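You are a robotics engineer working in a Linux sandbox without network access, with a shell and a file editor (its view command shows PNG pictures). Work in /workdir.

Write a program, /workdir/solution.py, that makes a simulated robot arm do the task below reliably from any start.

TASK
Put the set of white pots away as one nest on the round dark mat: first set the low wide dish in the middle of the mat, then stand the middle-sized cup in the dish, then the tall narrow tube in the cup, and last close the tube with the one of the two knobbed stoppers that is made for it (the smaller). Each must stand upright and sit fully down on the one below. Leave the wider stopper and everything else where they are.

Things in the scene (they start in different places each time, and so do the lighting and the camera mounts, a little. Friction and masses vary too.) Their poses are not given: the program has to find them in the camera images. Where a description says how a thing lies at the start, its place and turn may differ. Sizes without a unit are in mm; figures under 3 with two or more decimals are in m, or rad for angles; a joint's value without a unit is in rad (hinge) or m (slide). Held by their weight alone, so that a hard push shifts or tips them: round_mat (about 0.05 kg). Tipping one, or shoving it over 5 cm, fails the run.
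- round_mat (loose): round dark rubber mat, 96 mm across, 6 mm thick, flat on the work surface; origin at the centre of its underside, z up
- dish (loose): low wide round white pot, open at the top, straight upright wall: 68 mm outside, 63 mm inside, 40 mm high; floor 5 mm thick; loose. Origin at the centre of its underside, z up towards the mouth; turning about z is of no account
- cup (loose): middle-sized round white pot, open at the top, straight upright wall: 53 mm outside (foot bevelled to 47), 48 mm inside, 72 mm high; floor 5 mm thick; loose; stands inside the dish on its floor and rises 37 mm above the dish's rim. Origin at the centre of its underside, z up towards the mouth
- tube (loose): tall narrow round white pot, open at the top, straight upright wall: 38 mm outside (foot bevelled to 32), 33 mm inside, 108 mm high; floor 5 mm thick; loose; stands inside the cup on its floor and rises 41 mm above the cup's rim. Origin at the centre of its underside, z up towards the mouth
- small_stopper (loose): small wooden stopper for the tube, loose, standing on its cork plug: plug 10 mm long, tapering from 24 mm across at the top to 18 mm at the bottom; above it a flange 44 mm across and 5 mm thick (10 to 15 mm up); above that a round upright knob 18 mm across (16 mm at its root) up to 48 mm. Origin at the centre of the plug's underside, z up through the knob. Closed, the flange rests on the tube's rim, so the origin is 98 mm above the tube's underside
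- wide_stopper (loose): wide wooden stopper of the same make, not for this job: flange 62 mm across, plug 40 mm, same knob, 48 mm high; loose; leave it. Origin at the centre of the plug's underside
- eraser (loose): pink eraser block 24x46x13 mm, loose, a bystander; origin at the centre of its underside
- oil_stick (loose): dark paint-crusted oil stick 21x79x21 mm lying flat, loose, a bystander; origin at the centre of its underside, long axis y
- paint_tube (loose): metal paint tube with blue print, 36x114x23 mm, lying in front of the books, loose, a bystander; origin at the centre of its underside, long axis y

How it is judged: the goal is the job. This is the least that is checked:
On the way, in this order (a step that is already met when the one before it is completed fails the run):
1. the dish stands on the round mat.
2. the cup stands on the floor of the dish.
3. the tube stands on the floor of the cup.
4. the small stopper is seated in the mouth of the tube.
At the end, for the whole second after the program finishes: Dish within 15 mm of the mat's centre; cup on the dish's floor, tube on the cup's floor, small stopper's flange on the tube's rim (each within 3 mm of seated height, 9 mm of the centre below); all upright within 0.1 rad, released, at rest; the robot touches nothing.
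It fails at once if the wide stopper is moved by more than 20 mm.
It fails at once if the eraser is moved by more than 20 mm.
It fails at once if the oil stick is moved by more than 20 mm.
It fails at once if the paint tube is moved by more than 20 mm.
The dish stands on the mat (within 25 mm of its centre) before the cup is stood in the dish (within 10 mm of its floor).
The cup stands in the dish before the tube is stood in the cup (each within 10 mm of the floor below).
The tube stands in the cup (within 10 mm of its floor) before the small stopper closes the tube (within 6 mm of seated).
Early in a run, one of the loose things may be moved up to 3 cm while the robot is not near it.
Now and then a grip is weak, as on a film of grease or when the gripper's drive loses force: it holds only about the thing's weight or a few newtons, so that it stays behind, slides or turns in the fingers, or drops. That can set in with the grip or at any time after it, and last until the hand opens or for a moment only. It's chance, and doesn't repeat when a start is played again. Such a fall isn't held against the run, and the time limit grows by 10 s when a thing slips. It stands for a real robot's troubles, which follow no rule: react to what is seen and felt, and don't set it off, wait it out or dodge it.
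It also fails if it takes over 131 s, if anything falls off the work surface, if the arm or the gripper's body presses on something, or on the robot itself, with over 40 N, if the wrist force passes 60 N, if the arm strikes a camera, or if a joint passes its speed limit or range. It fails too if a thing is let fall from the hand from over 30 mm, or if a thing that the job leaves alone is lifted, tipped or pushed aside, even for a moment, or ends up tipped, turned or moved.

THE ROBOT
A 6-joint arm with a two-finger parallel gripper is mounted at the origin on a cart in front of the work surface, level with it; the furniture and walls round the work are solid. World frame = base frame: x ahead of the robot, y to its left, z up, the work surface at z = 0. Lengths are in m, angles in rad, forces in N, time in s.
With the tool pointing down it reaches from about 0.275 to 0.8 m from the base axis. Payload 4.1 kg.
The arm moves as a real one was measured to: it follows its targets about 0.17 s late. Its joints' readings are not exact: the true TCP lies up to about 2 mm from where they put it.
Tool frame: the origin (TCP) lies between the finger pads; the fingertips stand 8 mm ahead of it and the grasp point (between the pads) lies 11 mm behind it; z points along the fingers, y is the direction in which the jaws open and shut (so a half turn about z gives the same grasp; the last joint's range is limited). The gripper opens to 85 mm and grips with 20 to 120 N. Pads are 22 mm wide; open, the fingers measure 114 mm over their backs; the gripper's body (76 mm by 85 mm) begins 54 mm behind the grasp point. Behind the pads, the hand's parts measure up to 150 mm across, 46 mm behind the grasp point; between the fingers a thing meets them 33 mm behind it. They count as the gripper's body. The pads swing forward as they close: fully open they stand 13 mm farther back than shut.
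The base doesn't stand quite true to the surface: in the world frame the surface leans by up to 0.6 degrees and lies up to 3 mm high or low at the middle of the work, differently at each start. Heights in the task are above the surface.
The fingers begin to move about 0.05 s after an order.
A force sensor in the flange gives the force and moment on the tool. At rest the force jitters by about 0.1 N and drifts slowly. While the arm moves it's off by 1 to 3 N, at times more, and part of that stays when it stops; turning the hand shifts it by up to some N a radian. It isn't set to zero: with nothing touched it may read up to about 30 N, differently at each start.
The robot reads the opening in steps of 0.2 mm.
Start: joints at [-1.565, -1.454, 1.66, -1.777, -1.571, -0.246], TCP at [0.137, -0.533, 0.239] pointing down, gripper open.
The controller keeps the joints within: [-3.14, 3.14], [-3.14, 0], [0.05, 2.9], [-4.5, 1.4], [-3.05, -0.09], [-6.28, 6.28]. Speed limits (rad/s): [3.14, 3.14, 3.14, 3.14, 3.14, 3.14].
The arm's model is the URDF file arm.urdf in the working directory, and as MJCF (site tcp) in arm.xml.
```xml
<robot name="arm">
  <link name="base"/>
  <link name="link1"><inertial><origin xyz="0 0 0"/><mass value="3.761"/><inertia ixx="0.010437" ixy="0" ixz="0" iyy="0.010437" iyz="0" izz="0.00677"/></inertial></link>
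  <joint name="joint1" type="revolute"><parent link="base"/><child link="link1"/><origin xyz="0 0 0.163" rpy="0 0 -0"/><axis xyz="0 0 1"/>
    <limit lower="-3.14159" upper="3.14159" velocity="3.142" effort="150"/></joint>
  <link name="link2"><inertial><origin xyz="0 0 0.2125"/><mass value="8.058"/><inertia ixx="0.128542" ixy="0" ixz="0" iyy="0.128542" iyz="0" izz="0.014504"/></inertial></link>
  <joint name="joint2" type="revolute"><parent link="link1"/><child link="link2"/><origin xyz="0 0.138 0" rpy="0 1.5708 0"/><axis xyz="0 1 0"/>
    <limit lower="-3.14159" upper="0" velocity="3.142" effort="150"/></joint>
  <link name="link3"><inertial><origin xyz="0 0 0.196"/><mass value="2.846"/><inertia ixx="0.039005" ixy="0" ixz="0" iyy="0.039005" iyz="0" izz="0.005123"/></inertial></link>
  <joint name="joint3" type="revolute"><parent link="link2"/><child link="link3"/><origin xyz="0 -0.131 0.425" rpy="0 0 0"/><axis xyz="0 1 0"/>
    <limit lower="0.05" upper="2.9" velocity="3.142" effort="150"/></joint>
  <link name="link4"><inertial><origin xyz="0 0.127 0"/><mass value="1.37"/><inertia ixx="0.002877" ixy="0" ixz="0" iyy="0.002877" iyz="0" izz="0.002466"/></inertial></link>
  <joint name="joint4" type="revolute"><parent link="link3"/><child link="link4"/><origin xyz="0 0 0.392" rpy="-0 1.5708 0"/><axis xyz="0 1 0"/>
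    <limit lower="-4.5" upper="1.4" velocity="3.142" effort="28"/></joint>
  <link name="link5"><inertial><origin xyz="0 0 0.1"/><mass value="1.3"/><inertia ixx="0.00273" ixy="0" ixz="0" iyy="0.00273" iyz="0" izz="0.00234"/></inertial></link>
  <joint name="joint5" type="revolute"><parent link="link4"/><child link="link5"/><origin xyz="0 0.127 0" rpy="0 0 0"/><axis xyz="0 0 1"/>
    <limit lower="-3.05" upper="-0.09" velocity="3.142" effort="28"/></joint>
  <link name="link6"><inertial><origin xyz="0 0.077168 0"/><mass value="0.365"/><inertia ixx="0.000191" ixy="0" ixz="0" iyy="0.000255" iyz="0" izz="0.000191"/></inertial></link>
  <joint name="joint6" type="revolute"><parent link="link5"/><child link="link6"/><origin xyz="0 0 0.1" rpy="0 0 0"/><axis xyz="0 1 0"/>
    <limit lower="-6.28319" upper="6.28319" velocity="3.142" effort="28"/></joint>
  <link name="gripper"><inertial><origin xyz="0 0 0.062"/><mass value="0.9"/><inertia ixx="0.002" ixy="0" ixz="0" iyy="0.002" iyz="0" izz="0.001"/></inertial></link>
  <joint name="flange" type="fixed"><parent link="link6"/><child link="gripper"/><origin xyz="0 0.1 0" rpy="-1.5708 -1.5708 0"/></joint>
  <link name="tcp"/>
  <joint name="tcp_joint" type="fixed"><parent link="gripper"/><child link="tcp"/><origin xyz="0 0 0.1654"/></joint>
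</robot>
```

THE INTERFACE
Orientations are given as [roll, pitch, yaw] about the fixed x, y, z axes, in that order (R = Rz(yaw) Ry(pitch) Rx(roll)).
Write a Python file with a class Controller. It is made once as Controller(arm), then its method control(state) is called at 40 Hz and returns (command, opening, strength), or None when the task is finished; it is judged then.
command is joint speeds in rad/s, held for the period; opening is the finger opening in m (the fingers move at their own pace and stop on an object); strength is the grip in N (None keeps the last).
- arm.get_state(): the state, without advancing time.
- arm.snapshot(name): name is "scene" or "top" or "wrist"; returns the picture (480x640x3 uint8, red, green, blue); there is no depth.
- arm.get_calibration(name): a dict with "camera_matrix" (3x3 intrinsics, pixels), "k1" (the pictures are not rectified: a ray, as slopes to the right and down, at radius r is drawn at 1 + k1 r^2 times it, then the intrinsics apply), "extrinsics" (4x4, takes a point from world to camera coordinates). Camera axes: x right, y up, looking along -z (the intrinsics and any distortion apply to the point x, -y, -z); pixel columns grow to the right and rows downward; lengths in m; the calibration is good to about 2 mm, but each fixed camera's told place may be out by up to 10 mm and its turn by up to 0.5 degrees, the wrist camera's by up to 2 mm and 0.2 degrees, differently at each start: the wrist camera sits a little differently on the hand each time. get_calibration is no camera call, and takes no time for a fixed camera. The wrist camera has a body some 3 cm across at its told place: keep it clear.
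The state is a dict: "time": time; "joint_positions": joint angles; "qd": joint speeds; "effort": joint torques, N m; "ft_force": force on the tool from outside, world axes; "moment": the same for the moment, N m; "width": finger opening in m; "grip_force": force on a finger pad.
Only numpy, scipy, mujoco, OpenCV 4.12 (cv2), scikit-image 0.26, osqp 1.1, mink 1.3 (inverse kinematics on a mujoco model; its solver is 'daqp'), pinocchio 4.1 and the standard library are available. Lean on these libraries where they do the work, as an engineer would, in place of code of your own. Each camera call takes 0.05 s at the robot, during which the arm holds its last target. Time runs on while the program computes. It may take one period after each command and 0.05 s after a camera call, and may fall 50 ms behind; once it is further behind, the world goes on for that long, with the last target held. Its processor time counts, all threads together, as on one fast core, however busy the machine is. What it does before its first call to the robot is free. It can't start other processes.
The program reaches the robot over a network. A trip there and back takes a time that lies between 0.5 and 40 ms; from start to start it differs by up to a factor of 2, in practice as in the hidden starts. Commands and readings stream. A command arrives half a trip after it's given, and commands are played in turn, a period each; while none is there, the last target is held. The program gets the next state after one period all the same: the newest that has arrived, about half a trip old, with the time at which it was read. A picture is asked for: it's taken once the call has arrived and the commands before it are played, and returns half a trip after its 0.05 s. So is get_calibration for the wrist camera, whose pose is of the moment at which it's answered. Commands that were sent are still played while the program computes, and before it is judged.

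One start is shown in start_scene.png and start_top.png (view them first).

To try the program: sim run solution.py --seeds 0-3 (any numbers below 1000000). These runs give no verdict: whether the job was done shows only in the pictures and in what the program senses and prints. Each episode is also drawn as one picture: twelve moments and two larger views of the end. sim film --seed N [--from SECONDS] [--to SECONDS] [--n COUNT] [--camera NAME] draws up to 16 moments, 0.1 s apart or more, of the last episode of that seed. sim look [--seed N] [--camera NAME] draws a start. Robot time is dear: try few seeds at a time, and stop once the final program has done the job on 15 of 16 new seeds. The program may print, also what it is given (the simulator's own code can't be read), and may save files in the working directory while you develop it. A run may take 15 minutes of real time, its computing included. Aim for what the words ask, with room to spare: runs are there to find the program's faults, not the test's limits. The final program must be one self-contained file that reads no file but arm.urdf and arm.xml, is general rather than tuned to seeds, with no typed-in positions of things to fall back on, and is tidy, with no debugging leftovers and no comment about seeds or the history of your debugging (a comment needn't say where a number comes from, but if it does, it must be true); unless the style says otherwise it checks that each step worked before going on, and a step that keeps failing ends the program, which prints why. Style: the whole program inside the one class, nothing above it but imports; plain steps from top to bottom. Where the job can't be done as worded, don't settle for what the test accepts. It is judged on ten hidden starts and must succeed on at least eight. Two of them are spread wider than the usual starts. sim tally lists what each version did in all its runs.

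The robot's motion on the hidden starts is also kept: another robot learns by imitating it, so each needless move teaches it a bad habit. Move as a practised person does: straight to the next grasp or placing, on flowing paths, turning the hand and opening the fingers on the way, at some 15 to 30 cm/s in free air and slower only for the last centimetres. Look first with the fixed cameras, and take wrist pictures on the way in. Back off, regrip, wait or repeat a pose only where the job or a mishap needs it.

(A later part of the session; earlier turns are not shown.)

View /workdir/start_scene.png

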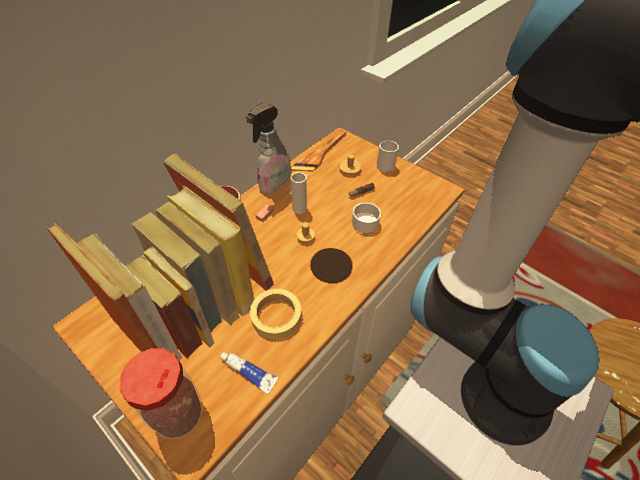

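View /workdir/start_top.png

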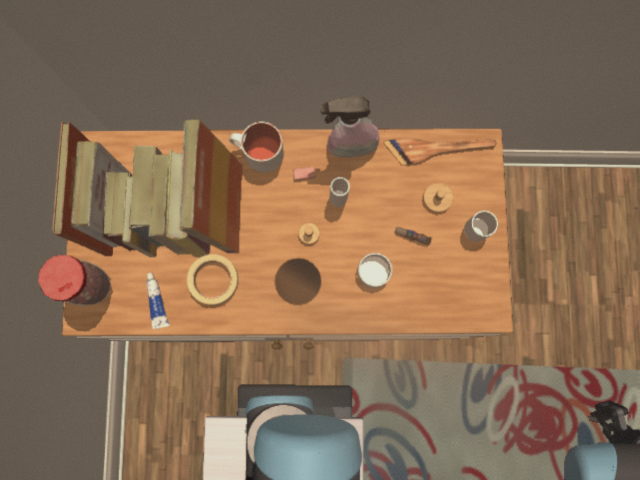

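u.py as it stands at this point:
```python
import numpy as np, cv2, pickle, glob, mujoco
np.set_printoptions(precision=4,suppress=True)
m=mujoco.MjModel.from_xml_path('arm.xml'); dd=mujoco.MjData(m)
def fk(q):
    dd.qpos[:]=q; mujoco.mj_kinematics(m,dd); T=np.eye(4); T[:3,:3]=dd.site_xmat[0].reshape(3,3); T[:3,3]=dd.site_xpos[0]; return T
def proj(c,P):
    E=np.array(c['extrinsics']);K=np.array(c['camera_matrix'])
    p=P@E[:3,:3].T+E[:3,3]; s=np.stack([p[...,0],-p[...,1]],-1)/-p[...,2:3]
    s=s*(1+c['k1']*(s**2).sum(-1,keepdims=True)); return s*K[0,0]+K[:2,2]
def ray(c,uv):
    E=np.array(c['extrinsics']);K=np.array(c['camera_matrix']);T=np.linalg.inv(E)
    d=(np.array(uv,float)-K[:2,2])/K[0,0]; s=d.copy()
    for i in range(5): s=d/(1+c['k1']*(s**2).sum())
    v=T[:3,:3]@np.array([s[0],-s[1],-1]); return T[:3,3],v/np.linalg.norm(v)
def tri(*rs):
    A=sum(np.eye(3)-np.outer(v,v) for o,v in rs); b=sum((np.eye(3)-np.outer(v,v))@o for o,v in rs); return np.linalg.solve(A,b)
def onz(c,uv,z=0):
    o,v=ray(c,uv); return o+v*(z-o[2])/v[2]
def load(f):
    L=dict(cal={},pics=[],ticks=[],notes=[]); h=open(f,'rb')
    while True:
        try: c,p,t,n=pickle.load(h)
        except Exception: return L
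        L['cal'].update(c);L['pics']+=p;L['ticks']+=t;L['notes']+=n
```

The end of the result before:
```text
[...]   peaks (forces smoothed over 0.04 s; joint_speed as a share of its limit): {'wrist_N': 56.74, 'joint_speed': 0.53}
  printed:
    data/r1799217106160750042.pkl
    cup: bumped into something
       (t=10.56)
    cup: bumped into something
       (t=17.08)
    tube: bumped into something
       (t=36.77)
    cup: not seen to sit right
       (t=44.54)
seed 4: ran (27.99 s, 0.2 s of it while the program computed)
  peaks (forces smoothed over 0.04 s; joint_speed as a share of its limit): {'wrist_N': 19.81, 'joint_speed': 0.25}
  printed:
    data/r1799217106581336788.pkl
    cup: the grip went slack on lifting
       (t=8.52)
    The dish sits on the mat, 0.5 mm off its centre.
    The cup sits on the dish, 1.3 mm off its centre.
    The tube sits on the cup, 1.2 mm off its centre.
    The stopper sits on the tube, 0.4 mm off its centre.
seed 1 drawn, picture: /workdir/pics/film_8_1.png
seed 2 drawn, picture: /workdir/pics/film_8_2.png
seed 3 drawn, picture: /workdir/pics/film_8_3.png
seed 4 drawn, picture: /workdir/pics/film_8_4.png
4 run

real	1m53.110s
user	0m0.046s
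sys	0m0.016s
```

```bash
cd /workdir; python rep.py data/r1799217106160750042.pkl | head -70; cp m.png m2.png; cp a.png a2.png; python rep.py data/r1799217105765154976.pkl
```

View /workdir/m.png

View /workdir/a.png

View /workdir/m2.png

```text
0.00 PLAN [ 0.486  -0.072   0.018  -0.1471  0.    ] (0, 113) 135 room [0.02] top 0.239
2.91   pic1 dish              [484.8 -64.7   0.5] d [-1.2  7.3  0.5] cover 0.96/1.00
2.91   pic1 mat               [ 525.  -176.4   -0. ] d [ 0.1  0.3 -0.6] cover 0.88/0.90
3.24   pic2 dish              [485.  -63.9   0. ] d [ 0.2  0.8 -0.5] cover 0.94/1.00
4.15 PLAN [ 0.525  -0.1764  0.0283 -0.5148  0.    ] (8, 47) 59 room [0.02] top 0.068
5.08   pic3 mat               [ 525.9 -174.    -1.6] d [ 0.9  2.4 -1.5] cover 0.72/0.74
5.08   pic3 dish         HANG [-0.1  0.3 20. ] d [-0.2 -0.3 -1.7] cover 0.68/0.71
5.08   pic3 cup               [ 557.2 -253.    -1.1] d [17.8 31.9 -0. ] cover 0.23/0.38
5.08   pic3 tube              [ 620.3 -146.7   -0.9] d [-19.2 -23.8  -0. ] cover 0.17/0.29
5.41   pic4 mat               [ 526.3 -175.4   -1. ] d [ 0.4 -1.5  0.6] cover 0.60/0.60
5.41   pic4 dish         HANG [-0.2  0.3 20.1] d [-0.1  0.1 -0.1] cover 0.67/0.71
6.47   pic5 dish              [ 526.8 -175.8    5.4] d [ 0.5 -0.4  0.6] cover 0.95/1.00
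6.47 PLAN [ 0.5397 -0.2857  0.0473 -0.6804  0.    ] (11, 50) 70 room [0.02] top 0.119
7.55   pic6 cup               [ 540.7 -283.8   -1.8] d [ 1.   1.8 -1.1] cover 0.98/1.00
7.55   pic6 wide_stopper      [ 614.4 -349.3   -1.4] d [0.1 2.1 0. ] cover 0.29/0.31
7.55   pic6 stopper           [ 477.7 -411.3   -6.1] d [-2.6  0.1 -4.8] cover 0.31/0.42
7.88   pic7 cup               [ 541.  -285.    -0.9] d [ 0.3 -1.2  0.9] cover 0.99/1.00
8.79 PLAN [ 0.5268 -0.1758  0.0626 -0.5176  0.    ] (9, 48) 71 room [0.02] top 0.138
9.74   pic8 dish              [ 545.1 -196.9   15.2] d [ 18.3 -21.1   9.9] cover 0.20/0.54
9.74   pic8 cup          HANG [ 0.1  0.4 49. ] d [-0.1 -0.4 -0.7] cover 0.68/0.68
9.74   pic8 tube              [ 626.4 -168.8   11. ] d [-13.9 -45.4  11.6] cover 0.19/0.59
10.07   pic9 dish              [ 533.8 -179.7   -1.6] d [ 7.  -3.9 -6.9] cover 0.47/0.58
10.07   pic9 cup          HANG [ 0.1  0.4 49.1] d [-0.  0. -0.] cover 0.66/0.69
10.78   pic10 cup          HANG [-3.2  0.3 52.7] d [-2.8  1.7 -3.6] cover 0.47/0.72
10.78 PLAN [ 0.531  -0.0573  0.0583 -0.5176  0.    ] (6, 45) 61 room [0.02] top 0.121
14.29   pic11 cup               [534.9 -59.9  -0.5] d [ 7.  -4.  -0.5] cover 0.97/1.00
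14.29 PLAN [ 0.5349 -0.0599  0.0475 -0.5216  0.    ] (0, 7) 7 room [0.02] top 0.053
14.47   pic12 cup               [534.8 -59.9  -0.5] d [-0. -0.  0.] cover 0.98/1.00
14.47   pic12 tube              [ 626.5 -101.3   -0.6] d [-13.8  22.1   0. ] cover 0.15/0.27
14.81   pic13 cup               [534.9 -60.   -0.4] d [ 0.  -0.1  0.1] cover 0.99/1.00
15.34 PLAN [ 0.5338 -0.1797  0.0555 -0.7346  0.    ] (9, 48) 71 room [0.02] top 0.13
16.29   pic14 dish              [ 534.4 -176.8    5. ] d [0.6 2.9 6.6] cover 0.75/0.79
16.29   pic14 cup          HANG [-0.2  0.4 48.8] d [-0.4 -0.2 -0.7] cover 0.68/0.68
16.29   pic14 tube              [ 642.  -123.2    0.9] d [1.7 0.2 1.5] cover 1.00/1.00
16.62   pic15 dish              [ 540.1 -182.3   -4.4] d [ 5.7 -5.5 -9.4] cover 0.44/0.62
16.62   pic15 cup          HANG [-0.2  0.4 48.8] d [-0.  0. -0.] cover 0.69/0.69
17.31   pic16 cup          HANG [-5.3  0.2 54.7] d [-3.6  3.6 -5.9] cover 0.36/0.73
17.31   pic16 cup          HANG [-5.3  0.2 54.6] d [-3.6  3.5  1.2] cover 0.39/0.73
17.31   pic16 cup          HANG [-7.4 -1.2 62.8] d [-4.2  6.   0. ] cover 0.19/0.78
17.31   pic16 cup          HANG [-3.  -3.8 69.8] d [0.8 4.9 0. ] cover 0.04/0.81
17.31   pic16 cup          HANG [ 3.2  0.3 76.8] d [ 2.6 -2.3  0. ] cover 0.04/0.84
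17.31   pic16 cup          HANG [ 1.   4.8 40.5] d [-2.  -4.1  1.3] cover 0.28/0.68
17.31 PLAN [ 0.5284 -0.0559  0.0787 -0.7346  0.    ] (4, 44) 58 room [0.02] top 0.129
22.92   pic17 cup               [532.3 -60.3  -0.5] d [ 4.5 -4.3 -2.7] cover 1.00/1.00
22.92 PLAN [ 0.5401 -0.1823  0.0136 -1.6529  0.    ] (9, 52) 72 room [0.02] top 0.098
24.05   pic18 dish              [ 541.  -182.1    5.9] d [ 0.9  0.1 10.2] cover 0.99/1.00
24.05   pic18 mat               [ 526.2 -174.3   -0.5] d [-0.1  1.1  0.4] cover 0.75/1.00
24.05   pic18 cup               [531.6 -58.6  -0.5] d [-0.8  1.6 -0. ] cover 0.49/0.51
24.05   pic18 tube              [ 624.4 -142.2    0.9] d [-17.5 -19.   -0. ] cover 0.10/0.40
24.38   pic19 dish              [ 540.8 -183.6    6.7] d [-0.2 -1.4  0.8] cover 0.97/1.00
25.22 PLAN [ 0.5262 -0.1744  0.0282 -1.6456  0.    ] (11, 26) 38 room [0.02] top 0.052
25.62   pic20 mat               [ 525.5 -175.9   -2.2] d [-0.8 -1.6 -1.6] cover 0.34/0.41
25.62   pic20 dish         HANG [ 0.6  0.3 19.8] d [-0.4 -0.6 -1.1] cover 0.68/0.71
25.62   pic20 cup               [492.9 -66.7  -0.5] d [-39.4  -6.4   0. ] cover 0.00/0.00
25.62   pic20 tube              [ 602.3 -127.7    0.9] d [-39.7  -4.5  -0. ] cover 0.00/0.00
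25.95   pic21 mat               [ 525.8 -176.3   -1.6] d [ 0.4 -0.3  0.6] cover 0.51/0.54
25.95   pic21 dish         HANG [ 0.6  0.3 19.8] d [-0.  0.  0.] cover 0.67/0.72
26.83   pic22 dish              [ 525.6 -176.3    5.9] d [-0.  -0.1  0.2] cover 0.96/1.00
26.83 PLAN [ 0.5323 -0.0603  0.0475 -1.4361  0.    ] (10, 49) 69 room [0.02] top 0.12
27.89   pic23 cup               [532.5 -61.9   0.2] d [ 0.1 -1.7  0.7] cover 0.96/1.00
27.89   pic23 tube              [ 640.8 -127.     0.9] d [-1.1 -3.8 -0. ] cover 0.24/0.24
28.23   pic24 cup               [532.2 -60.3   0.2] d [-0.3  1.6 -0. ] cover 0.99/1.00
29.16 PLAN [ 0.5256 -0.1764  0.0633 -1.6468  0.    ] (9, 48) 71 room [0.02] top 0.138
30.11   pic25 dish              [ 526.1 -174.1    5.8] d [ 0.4  2.2 -0. ] cover 0.82/0.82
30.11   pic25 cup          HANG [ 0.1  0.4 48.9] d [-0.4 -0.2 -0.5] cover 0.66/0.67
30.11   pic25 tube              [ 641.4 -123.3    0.9] d [-0.6 -0.1 -0. ] cover 0.34/0.34
30.44   pic26 dish              [ 525.7 -178.     6.4] d [-0.3 -3.9  0.6] cover 0.35/0.60
30.44   pic26 cup          HANG [ 0.   0.4 49. ] d [ 0.   0.1 -0.1] cover 0.66/0.67
31.77   pic27 cup               [ 526.3 -174.5   10.6] d [ 0.1 -0.4  0.3] cover 0.96/0.97
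31.77 PLAN [ 0.642  -0.1232  0.0829 -3.0879  0.    ] (12, 69) 89 room [0.004] top 0.157
0.00 PLAN [ 0.504  -0.338   0.018  -0.5908  0.    ] (0, 87) 109 room [0.02] top 0.239
2.20   pic1 dish              [ 497.4 -341.8   -0.7] d [-6.6 -3.8 -0.7] cover 0.99/1.00
2.20   pic1 stopper           [ 587.1 -310.4   -3.8] d [-0.2  3.4 -3.2] cover 0.83/1.00
2.52   pic2 dish              [ 497.5 -341.2   -0.9] d [ 0.2  0.6 -0.3] cover 1.00/1.00
3.42 PLAN [ 0.4055 -0.1678  0.0263 -0.3821  0.    ] (8, 59) 71 room [0.02] top 0.066
4.65   pic3 mat               [ 404.9 -168.3   -2.1] d [-0.4 -0.5  0. ] cover 0.18/0.18
4.65   pic3 dish         HANG [-0.   0.5 19.2] d [-0.1 -0.5 -0.7] cover 0.69/0.69
4.65   pic3 cup               [ 518.8 -130.3   -2.4] d [ -0.6 -38.5   0. ] cover 0.02/0.07
4.97   pic4 mat               [ 404.3 -167.6   -1.8] d [-1.   0.1  0.4] cover 0.55/0.56
4.97   pic4 dish         HANG [-0.   0.4 19.2] d [ 0.  0. -0.] cover 0.70/0.70
5.91   pic5 dish              [ 404.4 -167.8    5.4] d [ 0.2 -0.2  0.3] cover 0.95/0.99
5.91 PLAN [ 0.5191 -0.0916  0.0459 -0.1648  0.    ] (10, 51) 71 room [0.02] top 0.118
7.02   pic6 cup               [528.7 -65.6   0.4] d [ 9.5 26.1  2.4] cover 0.99/1.00
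7.02   pic6 tube              [ 584.1 -188.7   -1.7] d [-31.3  -1.7   0. ] cover 0.11/0.21
7.02   pic6 wide_stopper      [488.5  13.9   0.1] d [-0.8 -1.1  0.6] cover 0.70/1.00
7.02 PLAN [ 0.5287 -0.0656  0.0484 -0.1648  0.    ] (0, 23) 41 room [0.012] top 0.118
7.67   pic7 cup               [528.5 -65.    0.2] d [-0.2  0.5 -0.2] cover 0.99/1.00
8.54 PLAN [ 0.4046 -0.1679  0.0628 -0.4357  0.    ] (9, 54) 77 room [0.02] top 0.138
9.64   pic8 dish              [ 430.7 -169.2   13.5] d [26.3 -1.4  8.1] cover 0.31/0.58
9.64   pic8 cup          HANG [ 0.1  0.5 48.5] d [ 0.1 -0.6 -0.1] cover 0.66/0.66
9.97   pic9 dish              [ 408.5 -170.9   -4.8] d [  4.   -3.1 -10.2] cover 0.35/0.57
9.97   pic9 cup          HANG [-0.   0.5 48.6] d [-0.1  0.1 -0.1] cover 0.66/0.66
10.82   pic10 cup               [ 407.2 -170.8   10.1] d [-1.7  0.3  1.1] cover 0.96/1.00
11.18   pic11 cup               [ 407.2 -170.9   10.1] d [ 0.  -0.  -0.1] cover 0.99/1.00
11.18   pic11 cup               [ 406.8 -170.5    9.5] d [-1.6  0.4  9.4] cover 0.79/1.00
11.18   pic11 cup               [ 404.8 -168.5    6.5] d [-3.9  2.   7.9] cover 0.61/1.00
11.18 PLAN [ 0.6148 -0.1879  0.0805 -0.337   0.    ] (11, 64) 84 room [0.02] top 0.154
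12.61   pic12 tube              [ 612.6 -186.8   -1.3] d [-2.2  1.1  0.2] cover 0.97/1.00
12.61   pic12 stopper           [ 583.9 -311.6   -4.9] d [-3.3 -1.2 -1.1] cover 0.80/1.00
12.93   pic13 tube              [ 613.  -186.7   -0.7] d [0.4 0.1 0.6] cover 1.00/1.00
13.86 PLAN [ 0.4049 -0.1686  0.0979 -0.4358  0.    ] (12, 65) 99 room [0.02] top 0.205
15.23   pic14 cup               [ 436.2 -178.7   18.4] d [ 31.4 -10.2  11.9] cover 0.28/0.46
15.23   pic14 tube         HANG [-0.1  0.6 82.5] d [-0.2 -0.6 -0.1] cover 0.61/0.61
15.56   pic15 cup               [ 420.6 -174.4   22.7] d [15.8 -5.9 16.2] cover 0.41/0.66
15.56   pic15 tube         HANG [-0.2  0.5 82.5] d [-0.   0.1 -0. ] cover 0.62/0.62
15.56 PLAN [ 0.421  -0.174   0.1142 -0.4358  0.    ] (2, 17) 47 room [0.02] top 0.195
16.72   pic16 tube         HANG [-8.3  0.3 90. ] d [-7.3  3.6 -7.5] cover 0.49/0.69
16.72 PLAN [ 0.4637 -0.0832  0.0953 -0.4358  0.    ] (12, 49) 70 room [0.02] top 0.214
20.45   pic17 tube              [462.8 -82.   -4.3] d [ 7.  -2.1 -0.6] cover 0.57/1.00
20.45   pic17 tube              [ 454.5 -150.7   27.7] d [33.9 23.7  0. ] cover 0.17/0.23
20.45   pic17 tube              [462.7 -82.   -4.4] d [-0.9  1.2 -3.7] cover 0.58/1.00
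21.40 PLAN [ 0.137  -0.5326  0.2393 -1.319   0.    ] (0, 110) 110 room [0.02] top 0.245
24.35 SEARCH tube [ 0.472  -0.088   0.0525  0.      0.    ]
24.35 PLAN [ 0.502 -0.088  0.14   0.     0.   ] (0, 113) 113 room [0.02] top 0.239
27.79 FIT tube (array([ 0.4757, -0.0892,  0.0538, -2.1492,  0.0216]), np.float32(0.32384214))
27.79   pic19 mat               [ 403.5 -167.3   -1.8] d [-0.8  0.3 -0. ] cover 0.39/0.50
27.79   pic19 dish              [ 441.  -157.4    8.6] d [32.6 13.5 13.5] cover 0.29/0.62
27.79   pic19 cup               [ 443.5 -150.5   22.7] d [22.9 23.9  0. ] cover 0.26/0.27
27.79   pic19 wide_stopper      [488.9  14.    0.5] d [0.4 0.1 0.4] cover 0.90/1.00
27.79   pic19 stopper           [ 562.9 -281.9   -4.9] d [-21.   29.7   0. ] cover 0.07/0.29
27.79 PLAN [ 0.4085 -0.1709  0.0132 -0.2228  0.    ] (0, 39) 63 room [-0.004] top 0.14
29.11   pic20 dish              [ 374.6 -173.6  -14. ] d [-33.9  -2.7  -9.2] cover 0.85/0.95
29.11   pic20 mat               [ 403.2 -168.2   -2.7] d [-1.1 -0.5 -0.9] cover 0.71/1.00
29.11   pic20 cup               [ 407.5 -170.1    9.1] d [-13.1   4.3 -13.7] cover 0.90/0.93
29.11   pic20 tube              [474.4 -90.8  -0.8] d [-1.9 -2.6 -0.6] cover 1.00/1.00
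29.11 PLAN [ 0.3746 -0.1736  0.004  -0.2228  0.    ] (0, 23) 45 room [-0.004] top 0.116
29.77   pic21 dish              [ 393.1 -163.2    0. ] d [18.6 10.4 14.1] cover 0.98/1.00
29.77 PLAN [ 0.3931 -0.1632  0.018  -0.2228  0.    ] (11, 28) 48 room [-0.004] top 0.085
cpu [(0.0, 0.408), (2.2, 0.055), (4.7, 0.043), (5.0, 0.037), (5.9, 0.028), (7.0, 0.057), (9.6, 0.034), (11.2, 0.047), (12.6, 0.037), (15.2, 0.032), (15.6, 0.032), (16.7, 0.041), (20.4, 0.038), (24.4, 0.445), (27.8, 0.785), (29.1, 0.059)]
Exception ignored on flushing sys.stdout:
BrokenPipeError: [Errno 32] Broken pipe
```

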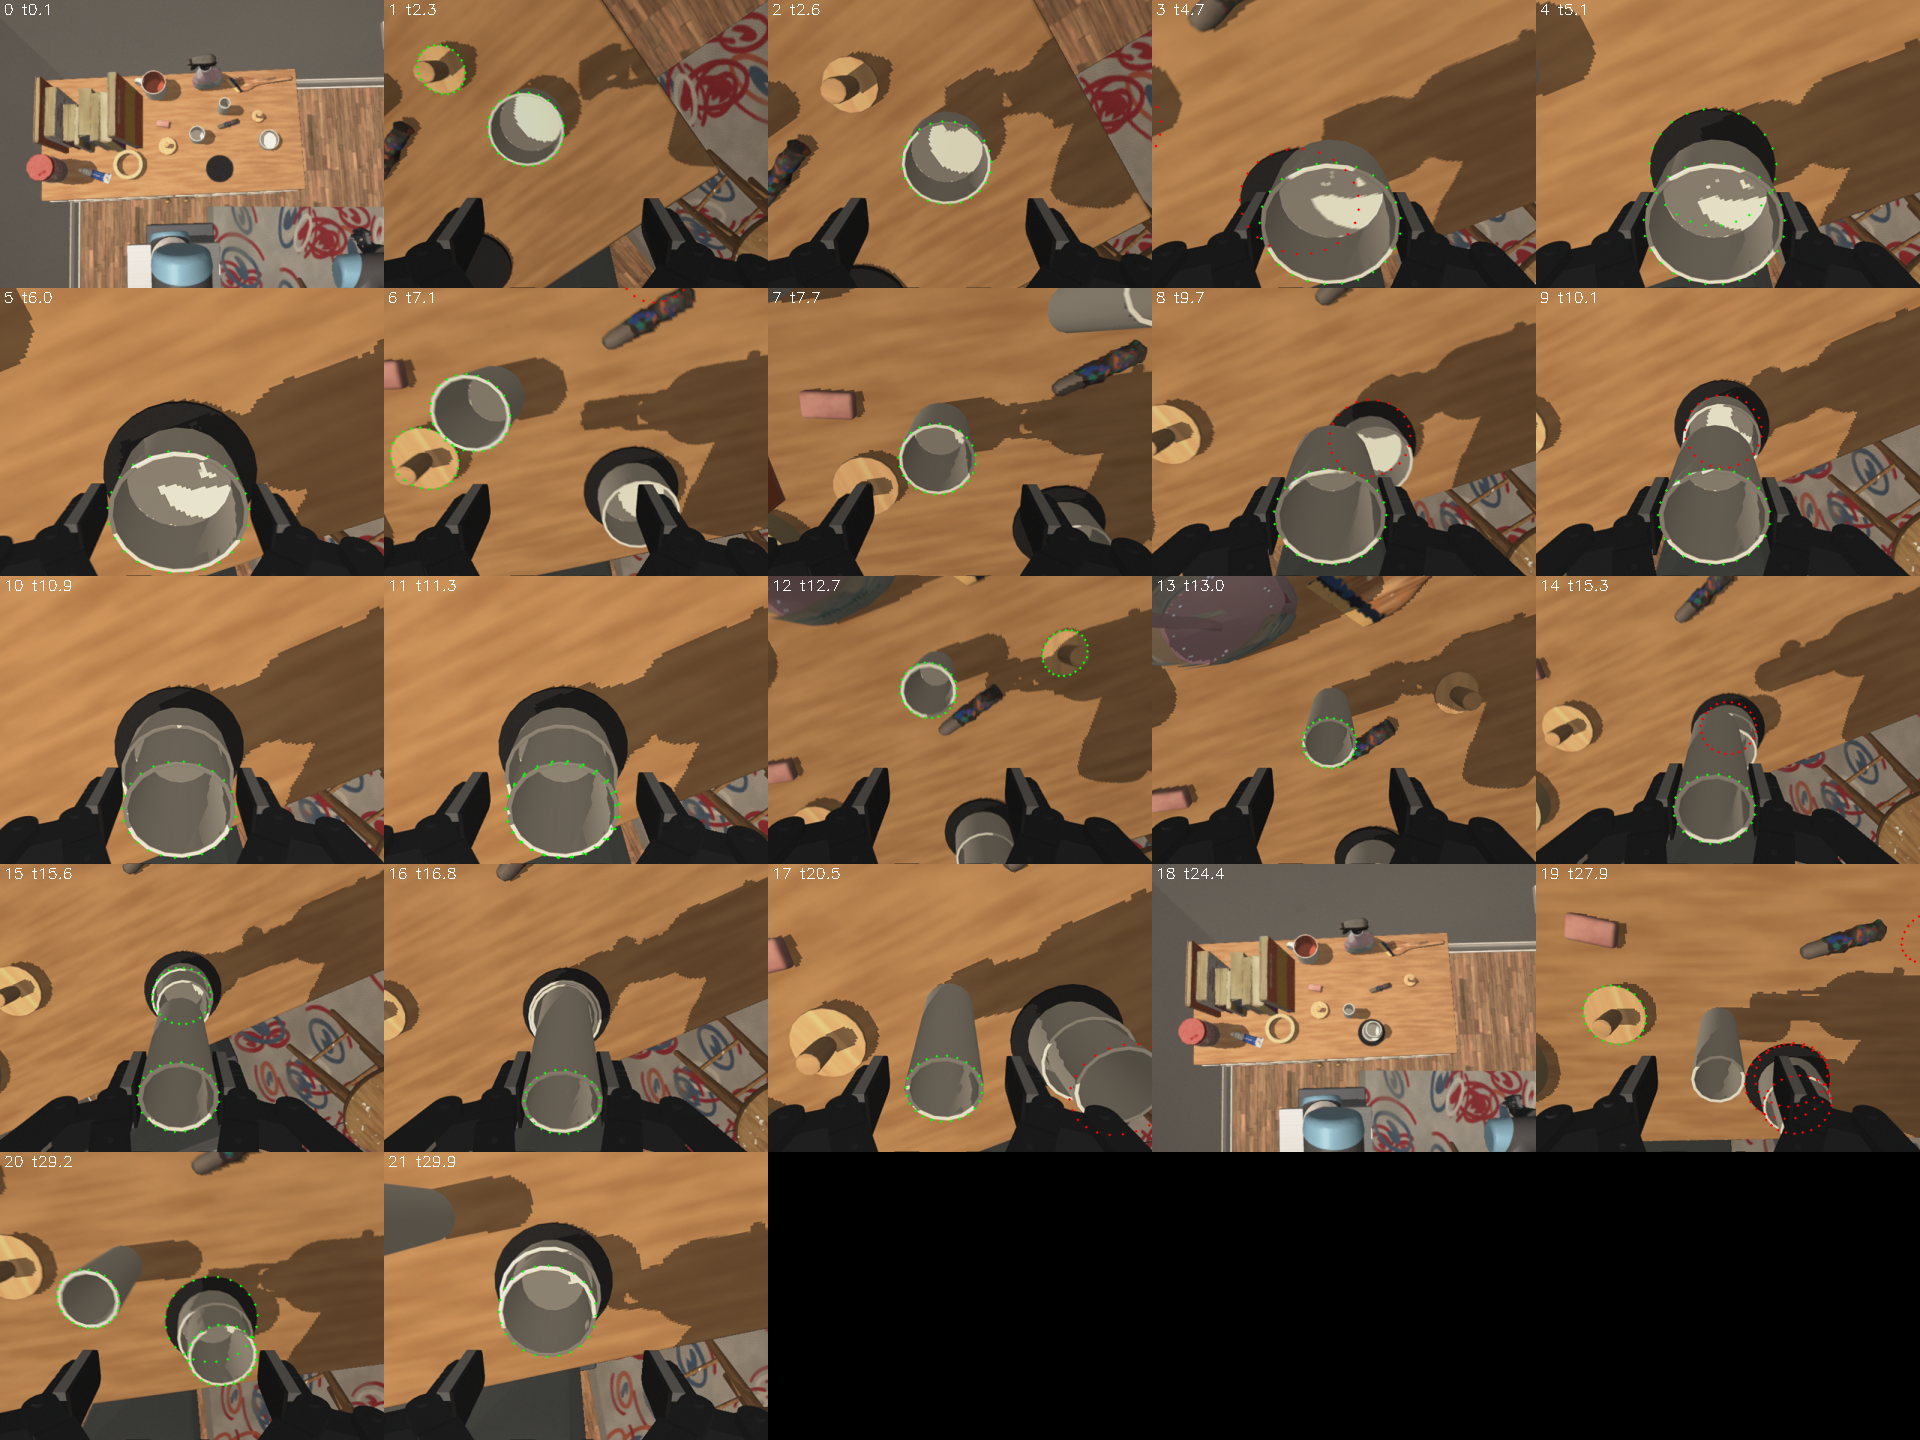

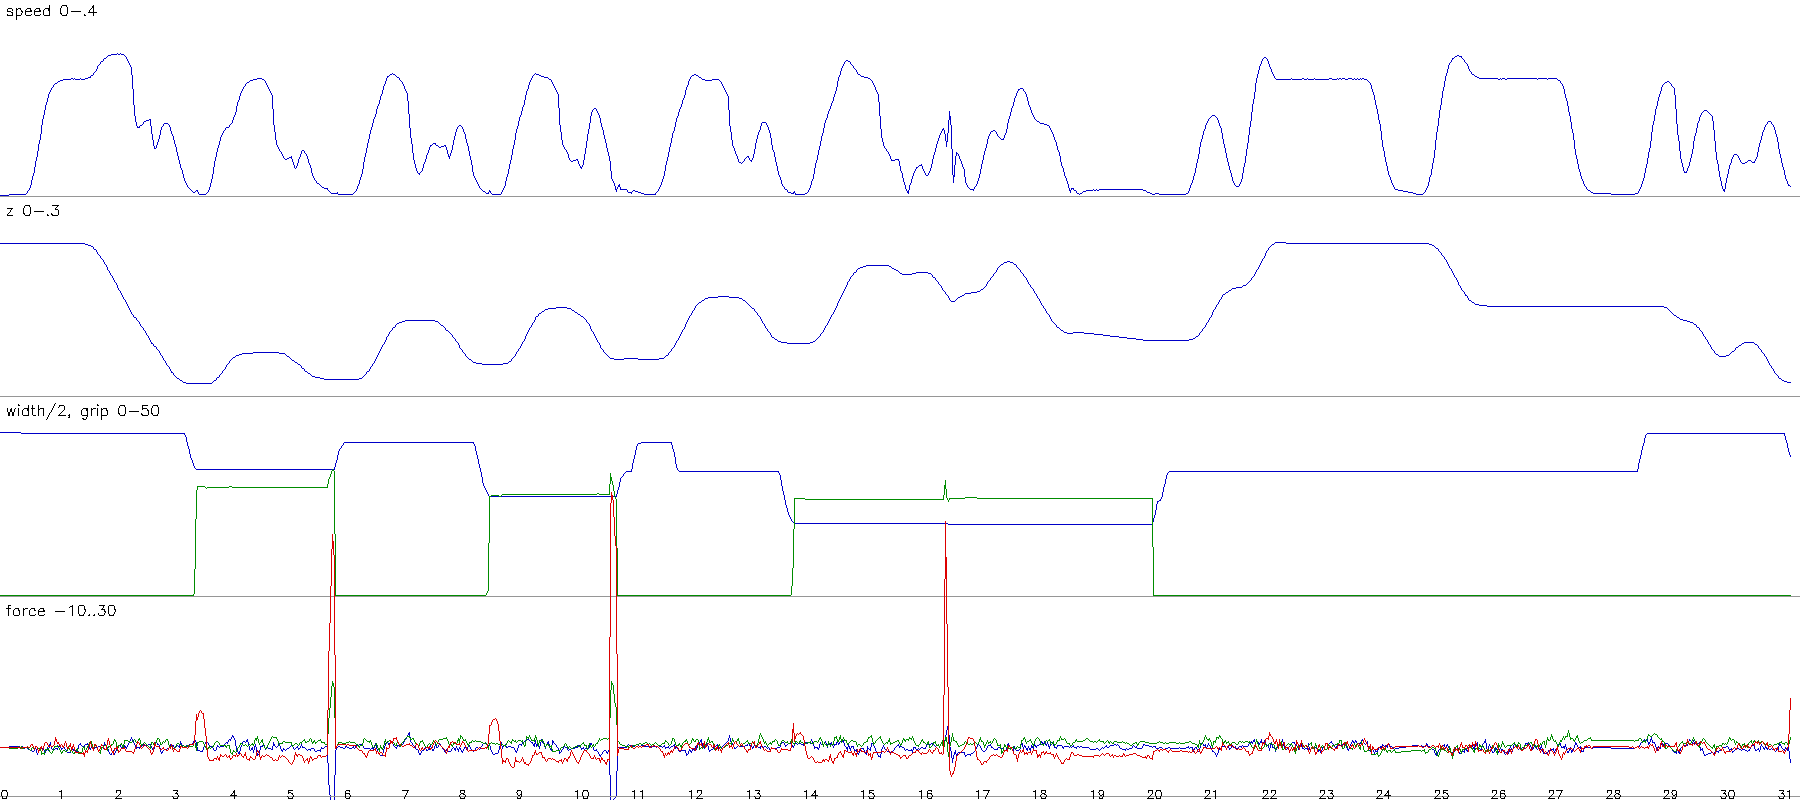

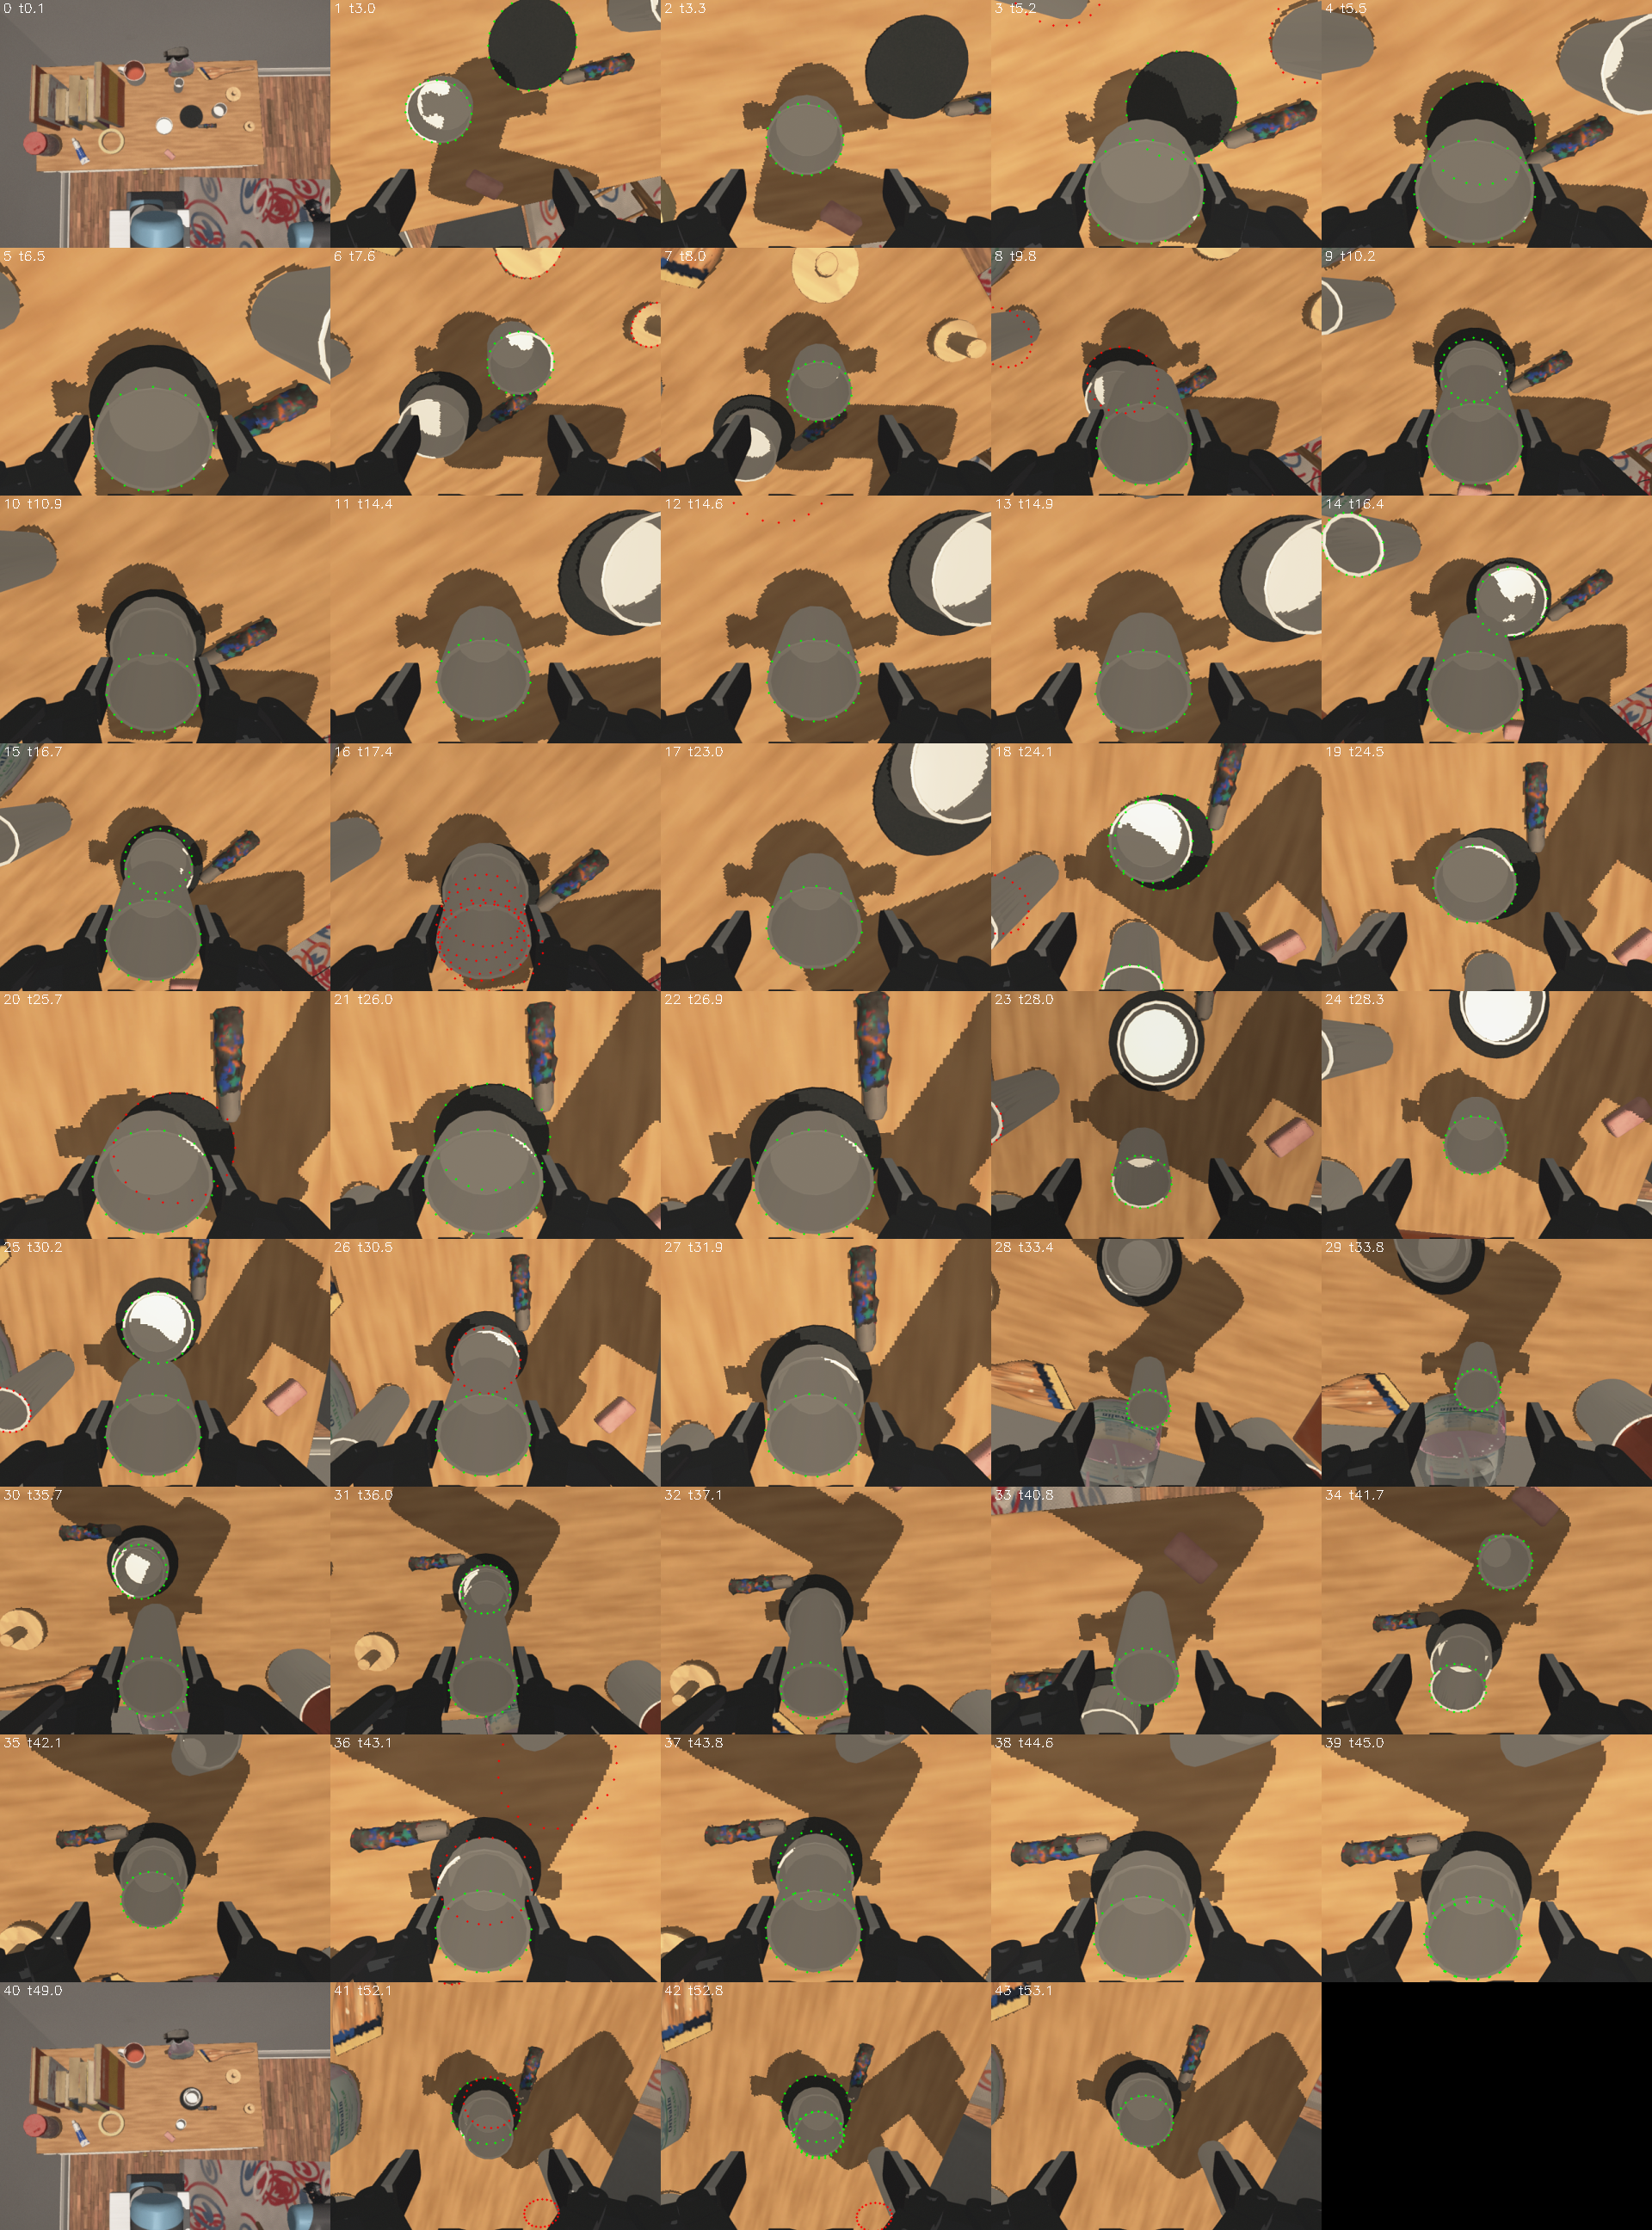

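```bash
cd /workdir; cat > td.py <<'E'
from u import *
import sys
L=load(sys.argv[1]);T=L['ticks']
for t in T:
  if float(sys.argv[2])<t['time']<float(sys.argv[3]):
    p=fk(t['joint_positions'])[:3,3]; print(f"{t['time']:.3f}",np.round(p*1e3,2),np.round((t['pose'][:3]-p)*1e3,1),f"w{t['width']*1e3:.1f} g{t['grip_force']:.1f}",np.round(t['ft_force']-T[0]['ft_force'],1))
E
python td.py data/r1799217105765154976.pkl 5.3 5.95; echo; python td.py data/r1799217106581336788.pkl 8.0 10.9 | awk 'NR%2'; python - <<'E'
from u import *
from scipy.optimize import nnls
L=load('data/r1799217106581336788.pkl');T=L['ticks']
t=np.array([k['time'] for k in T]);z=np.array([fk(k['joint_positions'])[2,3] for k in T]);c=np.array([k['pose'][2] for k in T])
g=np.arange(1,t[-1],.025);Z=np.interp(g,t,z);C=np.interp(g,np.sort(np.r_[t[1:]-.025,t[1:]-1e-6]),np.c_[np.r_[c[0],c[:-2]],c[:-1]].ravel())
A=np.array([np.diff(C)[24-k:len(C)-1-k] for k in range(24)]).T;print(np.round(nnls(A,np.diff(Z)[24:])[0],2))
E
```

```text
5.308 [ 405.02 -167.45   39.7 ] [ -0.5   0.2 -13.1] w66.2 g28.4 [-0.1  1.6 -3.2]
5.333 [ 404.86 -167.38   37.52] [ -0.3   0.1 -11.2] w66.2 g28.4 [-0.1  1.  -2.8]
5.358 [ 404.73 -167.31   35.52] [-0.2  0.1 -9.4] w66.2 g28.4 [-0.6  1.3 -2.3]
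5.383 [ 404.63 -167.25   33.74] [-0.1 -0.  -7.9] w66.2 g28.4 [-0.5  1.4 -3.4]
5.408 [ 404.55 -167.21   32.19] [-0.  -0.  -6.7] w66.2 g28.4 [-0.5  1.9 -2. ]
5.433 [ 404.49 -167.18   30.88] [ 0.  -0.1 -5.6] w66.2 g28.4 [-0.3  1.6 -2. ]
5.458 [ 404.45 -167.16   29.78] [ 0.1 -0.1 -4.8] w66.2 g28.4 [-0.1  0.9 -2.8]
5.483 [ 404.48 -167.2    28.92] [ 0.  -0.1 -4.2] w66.2 g28.4 [-0.3  1.4 -2.4]
5.508 [ 404.44 -167.17   28.14] [ 0.1 -0.1 -3.7] w66.2 g28.4 [-0.9  0.8 -2.2]
5.533 [ 404.43 -167.17   27.54] [ 0.1 -0.1 -3.4] w66.2 g28.4 [-0.7  1.2 -2.1]
5.558 [ 404.41 -167.16   26.95] [ 0.1 -0.1 -3.1] w66.2 g28.4 [-0.7  1.4 -1.6]
5.583 [ 404.41 -167.16   26.46] [ 0.1 -0.1 -2.8] w66.2 g28.4 [-0.8  1.6 -1.6]
5.608 [ 404.4  -167.16   26.02] [ 0.1 -0.1 -2.7] w66.2 g28.4 [-0.1  1.1 -2.1]
5.633 [ 404.4  -167.15   25.62] [ 0.1 -0.1 -2.5] w66.2 g28.4 [-0.3  1.  -1.8]
5.658 [ 404.4  -167.15   25.26] [ 0.1 -0.1 -2.5] w66.2 g28.4 [ 0.1  0.9 -2. ]
5.683 [ 404.41 -167.16   24.92] [ 0.1 -0.1 -2.4] w66.2 g28.4 [ 0.2  0.5 -1.9]
5.708 [ 404.41 -167.16   24.6 ] [ 0.1 -0.1 -2.3] w66.2 g28.4 [ 0.5  0.5 -1.4]
5.733 [ 404.43 -167.2    24.34] [ 0.1 -0.1  0. ] w66.2 g30.3 [-6.8  5.  17.2]
5.758 [ 404.48 -167.24   24.26] [ 0.  -0.   0.1] w66.2 g31.4 [-12.5   9.2  29.3]
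5.783 [ 404.52 -167.27   24.18] [-0.   0.   0.2] w66.2 g32.3 [-16.8  12.1  38.7]
5.808 [ 404.55 -167.29   24.13] [-0.   0.   0.2] w66.2 g32.9 [-19.8  13.8  44.8]
5.833 [ 404.56 -167.28   24.18] [-0.   0.   0.2] w66.2 g32.5 [-18.   12.4  39.2]
5.858 [ 404.62 -167.3    24.13] [-0.1  0.   0.2] w68.6 g0.0 [-0.9  0.  -0.2]
5.883 [ 404.6  -167.27   24.02] [-0.1  0.   0.3] w72.0 g0.0 [0.1 0.4 0.4]
5.908 [ 404.56 -167.26   23.99] [-0.   0.   0.4] w75.3 g0.0 [0.2 1.  0.7]

8.017 [ 431.04 -178.4    53.51] [ 0.  -0.  -2.3] w75.5 g0.0 [ 2.2 -0.5  0.1]
8.067 [ 431.02 -178.38   52.48] [ 0.  -0.  -1.3] w68.6 g0.0 [ 2.5 -0.7 -0.5]
8.117 [ 431.02 -178.39   51.91] [ 0.  -0.  -0.7] w61.5 g0.0 [ 2.4 -0.7 -0.4]
8.167 [ 431.03 -178.39   51.59] [ 0.  -0.  -0.4] w56.2 g0.0 [ 2.6 -0.8 -0.5]
8.217 [ 431.07 -178.45   51.48] [-0.   0.1 -0.3] w53.5 g20.7 [-1.3  2.4 16.7]
8.267 [ 431.25 -178.58   51.64] [-0.2  0.2 -0.2] w53.3 g25.0 [1.1 1.2 7.2]
8.317 [ 431.26 -178.59   51.63] [-0.2  0.2  0.8] w53.3 g25.1 [1.  1.6 7.6]
8.367 [ 431.27 -178.59   51.65] [-0.2  0.2  3.2] w53.3 g25.1 [1.3 1.1 7.1]
8.417 [ 431.21 -178.54   51.72] [-0.1  0.1  7.4] w53.1 g26.1 [ 3.1 -0.4  0.1]
8.467 [ 430.98 -178.34   51.98] [ 0.3 -0.1 13.3] w53.1 g25.9 [ 2.   0.3 -2.6]
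8.517 [ 430.87 -178.25   53.19] [ 0.8 -0.4  7.9] w53.5 g16.2 [ 1.9 -0.4 -2.6]
8.567 [ 430.88 -178.25   55.72] [ 0.7 -0.4 -2.5] w53.5 g13.6 [ 1.8 -0.9 -2.9]
8.617 [ 431.17 -178.38   59.12] [ 0.5 -0.2 -5.9] w53.5 g2.0 [ 2.6 -1.3  1.9]
8.667 [ 431.73 -178.75   59.56] [-0.1  0.1 -6.4] w51.5 g10.3 [ 3.  -1.2  1.9]
8.717 [ 431.69 -178.72   57.7 ] [-0.1  0.1 -4.5] w51.5 g11.0 [ 1.8 -0.8  0.8]
8.850 [ 431.6  -178.68   54.36] [ 0.   0.1 -1.2] w51.5 g12.3 [ 1.6 -1.7  1.1]
8.900 [ 431.61 -178.67   53.88] [ 0.   0.1 -0.7] w51.5 g12.6 [ 2.2 -1.6  1.8]
8.950 [ 431.63 -178.69   53.61] [-0.   0.1 -0.2] w51.5 g13.3 [ 2.  -1.8  2.1]
9.000 [ 431.65 -178.7    53.47] [-0.   0.1 -0.6] w51.4 g13.5 [ 2.1 -2.   1.5]
9.050 [ 431.65 -178.7    53.45] [-0.   0.1 -1.1] w51.4 g13.6 [ 1.8 -1.5  1. ]
9.100 [ 431.65 -178.69   53.42] [-0.   0.1 -1.6] w51.4 g13.6 [ 2.  -1.5  2.1]
9.150 [ 431.68 -178.72   53.26] [-0.1  0.1 -2. ] w51.4 g13.7 [ 2.  -1.2  2.2]
9.200 [ 431.69 -178.72   52.93] [-0.1  0.1 -2.2] w51.4 g13.8 [ 1.8 -1.2  2.4]
9.250 [ 431.68 -178.72   52.52] [-0.1  0.1 -2.4] w51.4 g14.0 [ 2.1 -1.5  2.1]
9.300 [ 431.69 -178.72   52.05] [-0.1  0.1 -2.4] w51.4 g14.3 [ 1.8 -1.7  1.9]
9.350 [ 431.69 -178.73   51.54] [-0.1  0.1 -2.5] w51.4 g14.5 [ 1.4 -1.6  2.3]
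9.400 [ 431.69 -178.72   51.02] [-0.1  0.1 -2.5] w51.4 g14.8 [ 1.6 -1.3  1.9]
9.450 [ 431.69 -178.73   50.48] [-0.1  0.1 -2.5] w51.4 g15.0 [ 2.  -1.7  2.5]
9.500 [ 431.69 -178.73   49.94] [-0.1  0.1 -2.5] w51.4 g15.3 [ 1.9 -1.7  2.2]
9.550 [ 431.68 -178.73   49.4 ] [-0.1  0.1 -2.5] w51.4 g15.6 [ 2.3 -1.5  2.6]
9.600 [ 431.68 -178.73   48.85] [-0.1  0.1 -2.5] w51.4 g15.9 [ 2.  -1.8  2.2]
9.650 [ 431.68 -178.74   48.31] [-0.1  0.1 -2.5] w51.5 g16.2 [ 2.6 -1.9  2.4]
9.700 [ 431.69 -178.74   47.77] [-0.1  0.1 -2.5] w51.5 g14.7 [ 2.2 -1.7  2. ]
9.750 [ 431.68 -178.73   47.2 ] [-0.1  0.1 -2.5] w51.5 g13.6 [ 2.3 -1.7  1.8]
9.800 [ 431.67 -178.73   46.64] [-0.   0.1 -2.5] w51.5 g13.5 [ 2.5 -2.1  1.7]
9.850 [ 431.67 -178.73   46.09] [-0.   0.1 -2.5] w51.5 g13.5 [ 2.3 -2.1  1.5]
9.900 [ 431.67 -178.72   45.54] [-0.1  0.1 -2.5] w51.5 g13.5 [ 1.5 -1.9  1.7]
9.950 [ 431.66 -178.73   44.99] [-0.   0.1 -2.5] w51.5 g13.5 [ 2.1 -1.9  1.5]
10.000 [ 431.66 -178.72   44.44] [-0.   0.1 -2.5] w51.5 g13.5 [ 1.9 -1.8  1.6]
10.050 [ 431.67 -178.73   43.89] [-0.   0.1 -2.5] w51.5 g13.5 [ 1.1 -1.1  1.3]
10.100 [ 431.67 -178.73   43.35] [-0.   0.1 -2.5] w51.5 g13.5 [ 2.  -0.9  1.3]
10.150 [ 431.66 -178.73   42.79] [-0.   0.1 -2.5] w51.5 g13.5 [ 1.4 -1.5  1.7]
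10.200 [ 431.67 -178.73   42.25] [-0.   0.1 -2.5] w51.5 g13.5 [ 1.9 -0.5  1.9]
10.250 [ 431.66 -178.74   41.7 ] [-0.   0.1 -2. ] w51.5 g13.5 [ 1.8 -1.1  1.6]
10.300 [ 431.67 -178.73   41.15] [-0.   0.1 -1.4] w51.5 g13.5 [ 1.5 -1.3  1.8]
10.350 [ 431.66 -178.72   40.65] [-0.   0.1 -0.9] w51.5 g13.5 [ 1.7 -1.3  1.4]
10.400 [ 431.65 -178.71   40.3 ] [-0.   0.1  0.2] w51.5 g13.5 [ 1.4 -1.1  1.9]
10.450 [ 431.66 -178.72   40.11] [-0.   0.1  0.4] w51.5 g13.5 [ 1.1 -1.7  1.7]
10.500 [ 431.64 -178.69   40.08] [-0.   0.1  0.4] w52.8 g0.0 [ 1.4 -1.2  0.5]
10.550 [ 431.62 -178.62   40.16] [0.  0.  0.3] w59.7 g0.0 [ 1.8 -0.9  0.9]
10.600 [ 431.63 -178.62   40.28] [-0.   0.   0.2] w64.7 g0.0 [ 2.  -0.9  0.6]
10.650 [ 431.63 -178.62   40.36] [-0.   0.   0.1] w65.0 g0.0 [ 1.6 -0.9  0.4]
10.700 [ 431.62 -178.61   40.39] [0.  0.  0.1] w69.7 g0.0 [ 1.8 -0.6  0.7]
10.750 [ 431.63 -178.62   40.43] [-0.  0.  0.] w76.5 g0.0 [ 1.7 -0.5  0.3]
10.800 [ 431.63 -178.62   40.45] [-0.  0.  0.] w79.9 g0.0 [ 1.8 -1.   0.5]
10.850 [ 431.63 -178.61   40.46] [-0.1  0.   0.1] w80.0 g0.0 [ 1.6 -0.4  0.3]
[0.   0.   0.01 0.05 0.1  0.13 0.15 0.12 0.09 0.08 0.07 0.05 0.03 0.03
 0.02 0.01 0.01 0.   0.01 0.   0.   0.   0.   0.  ]
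```

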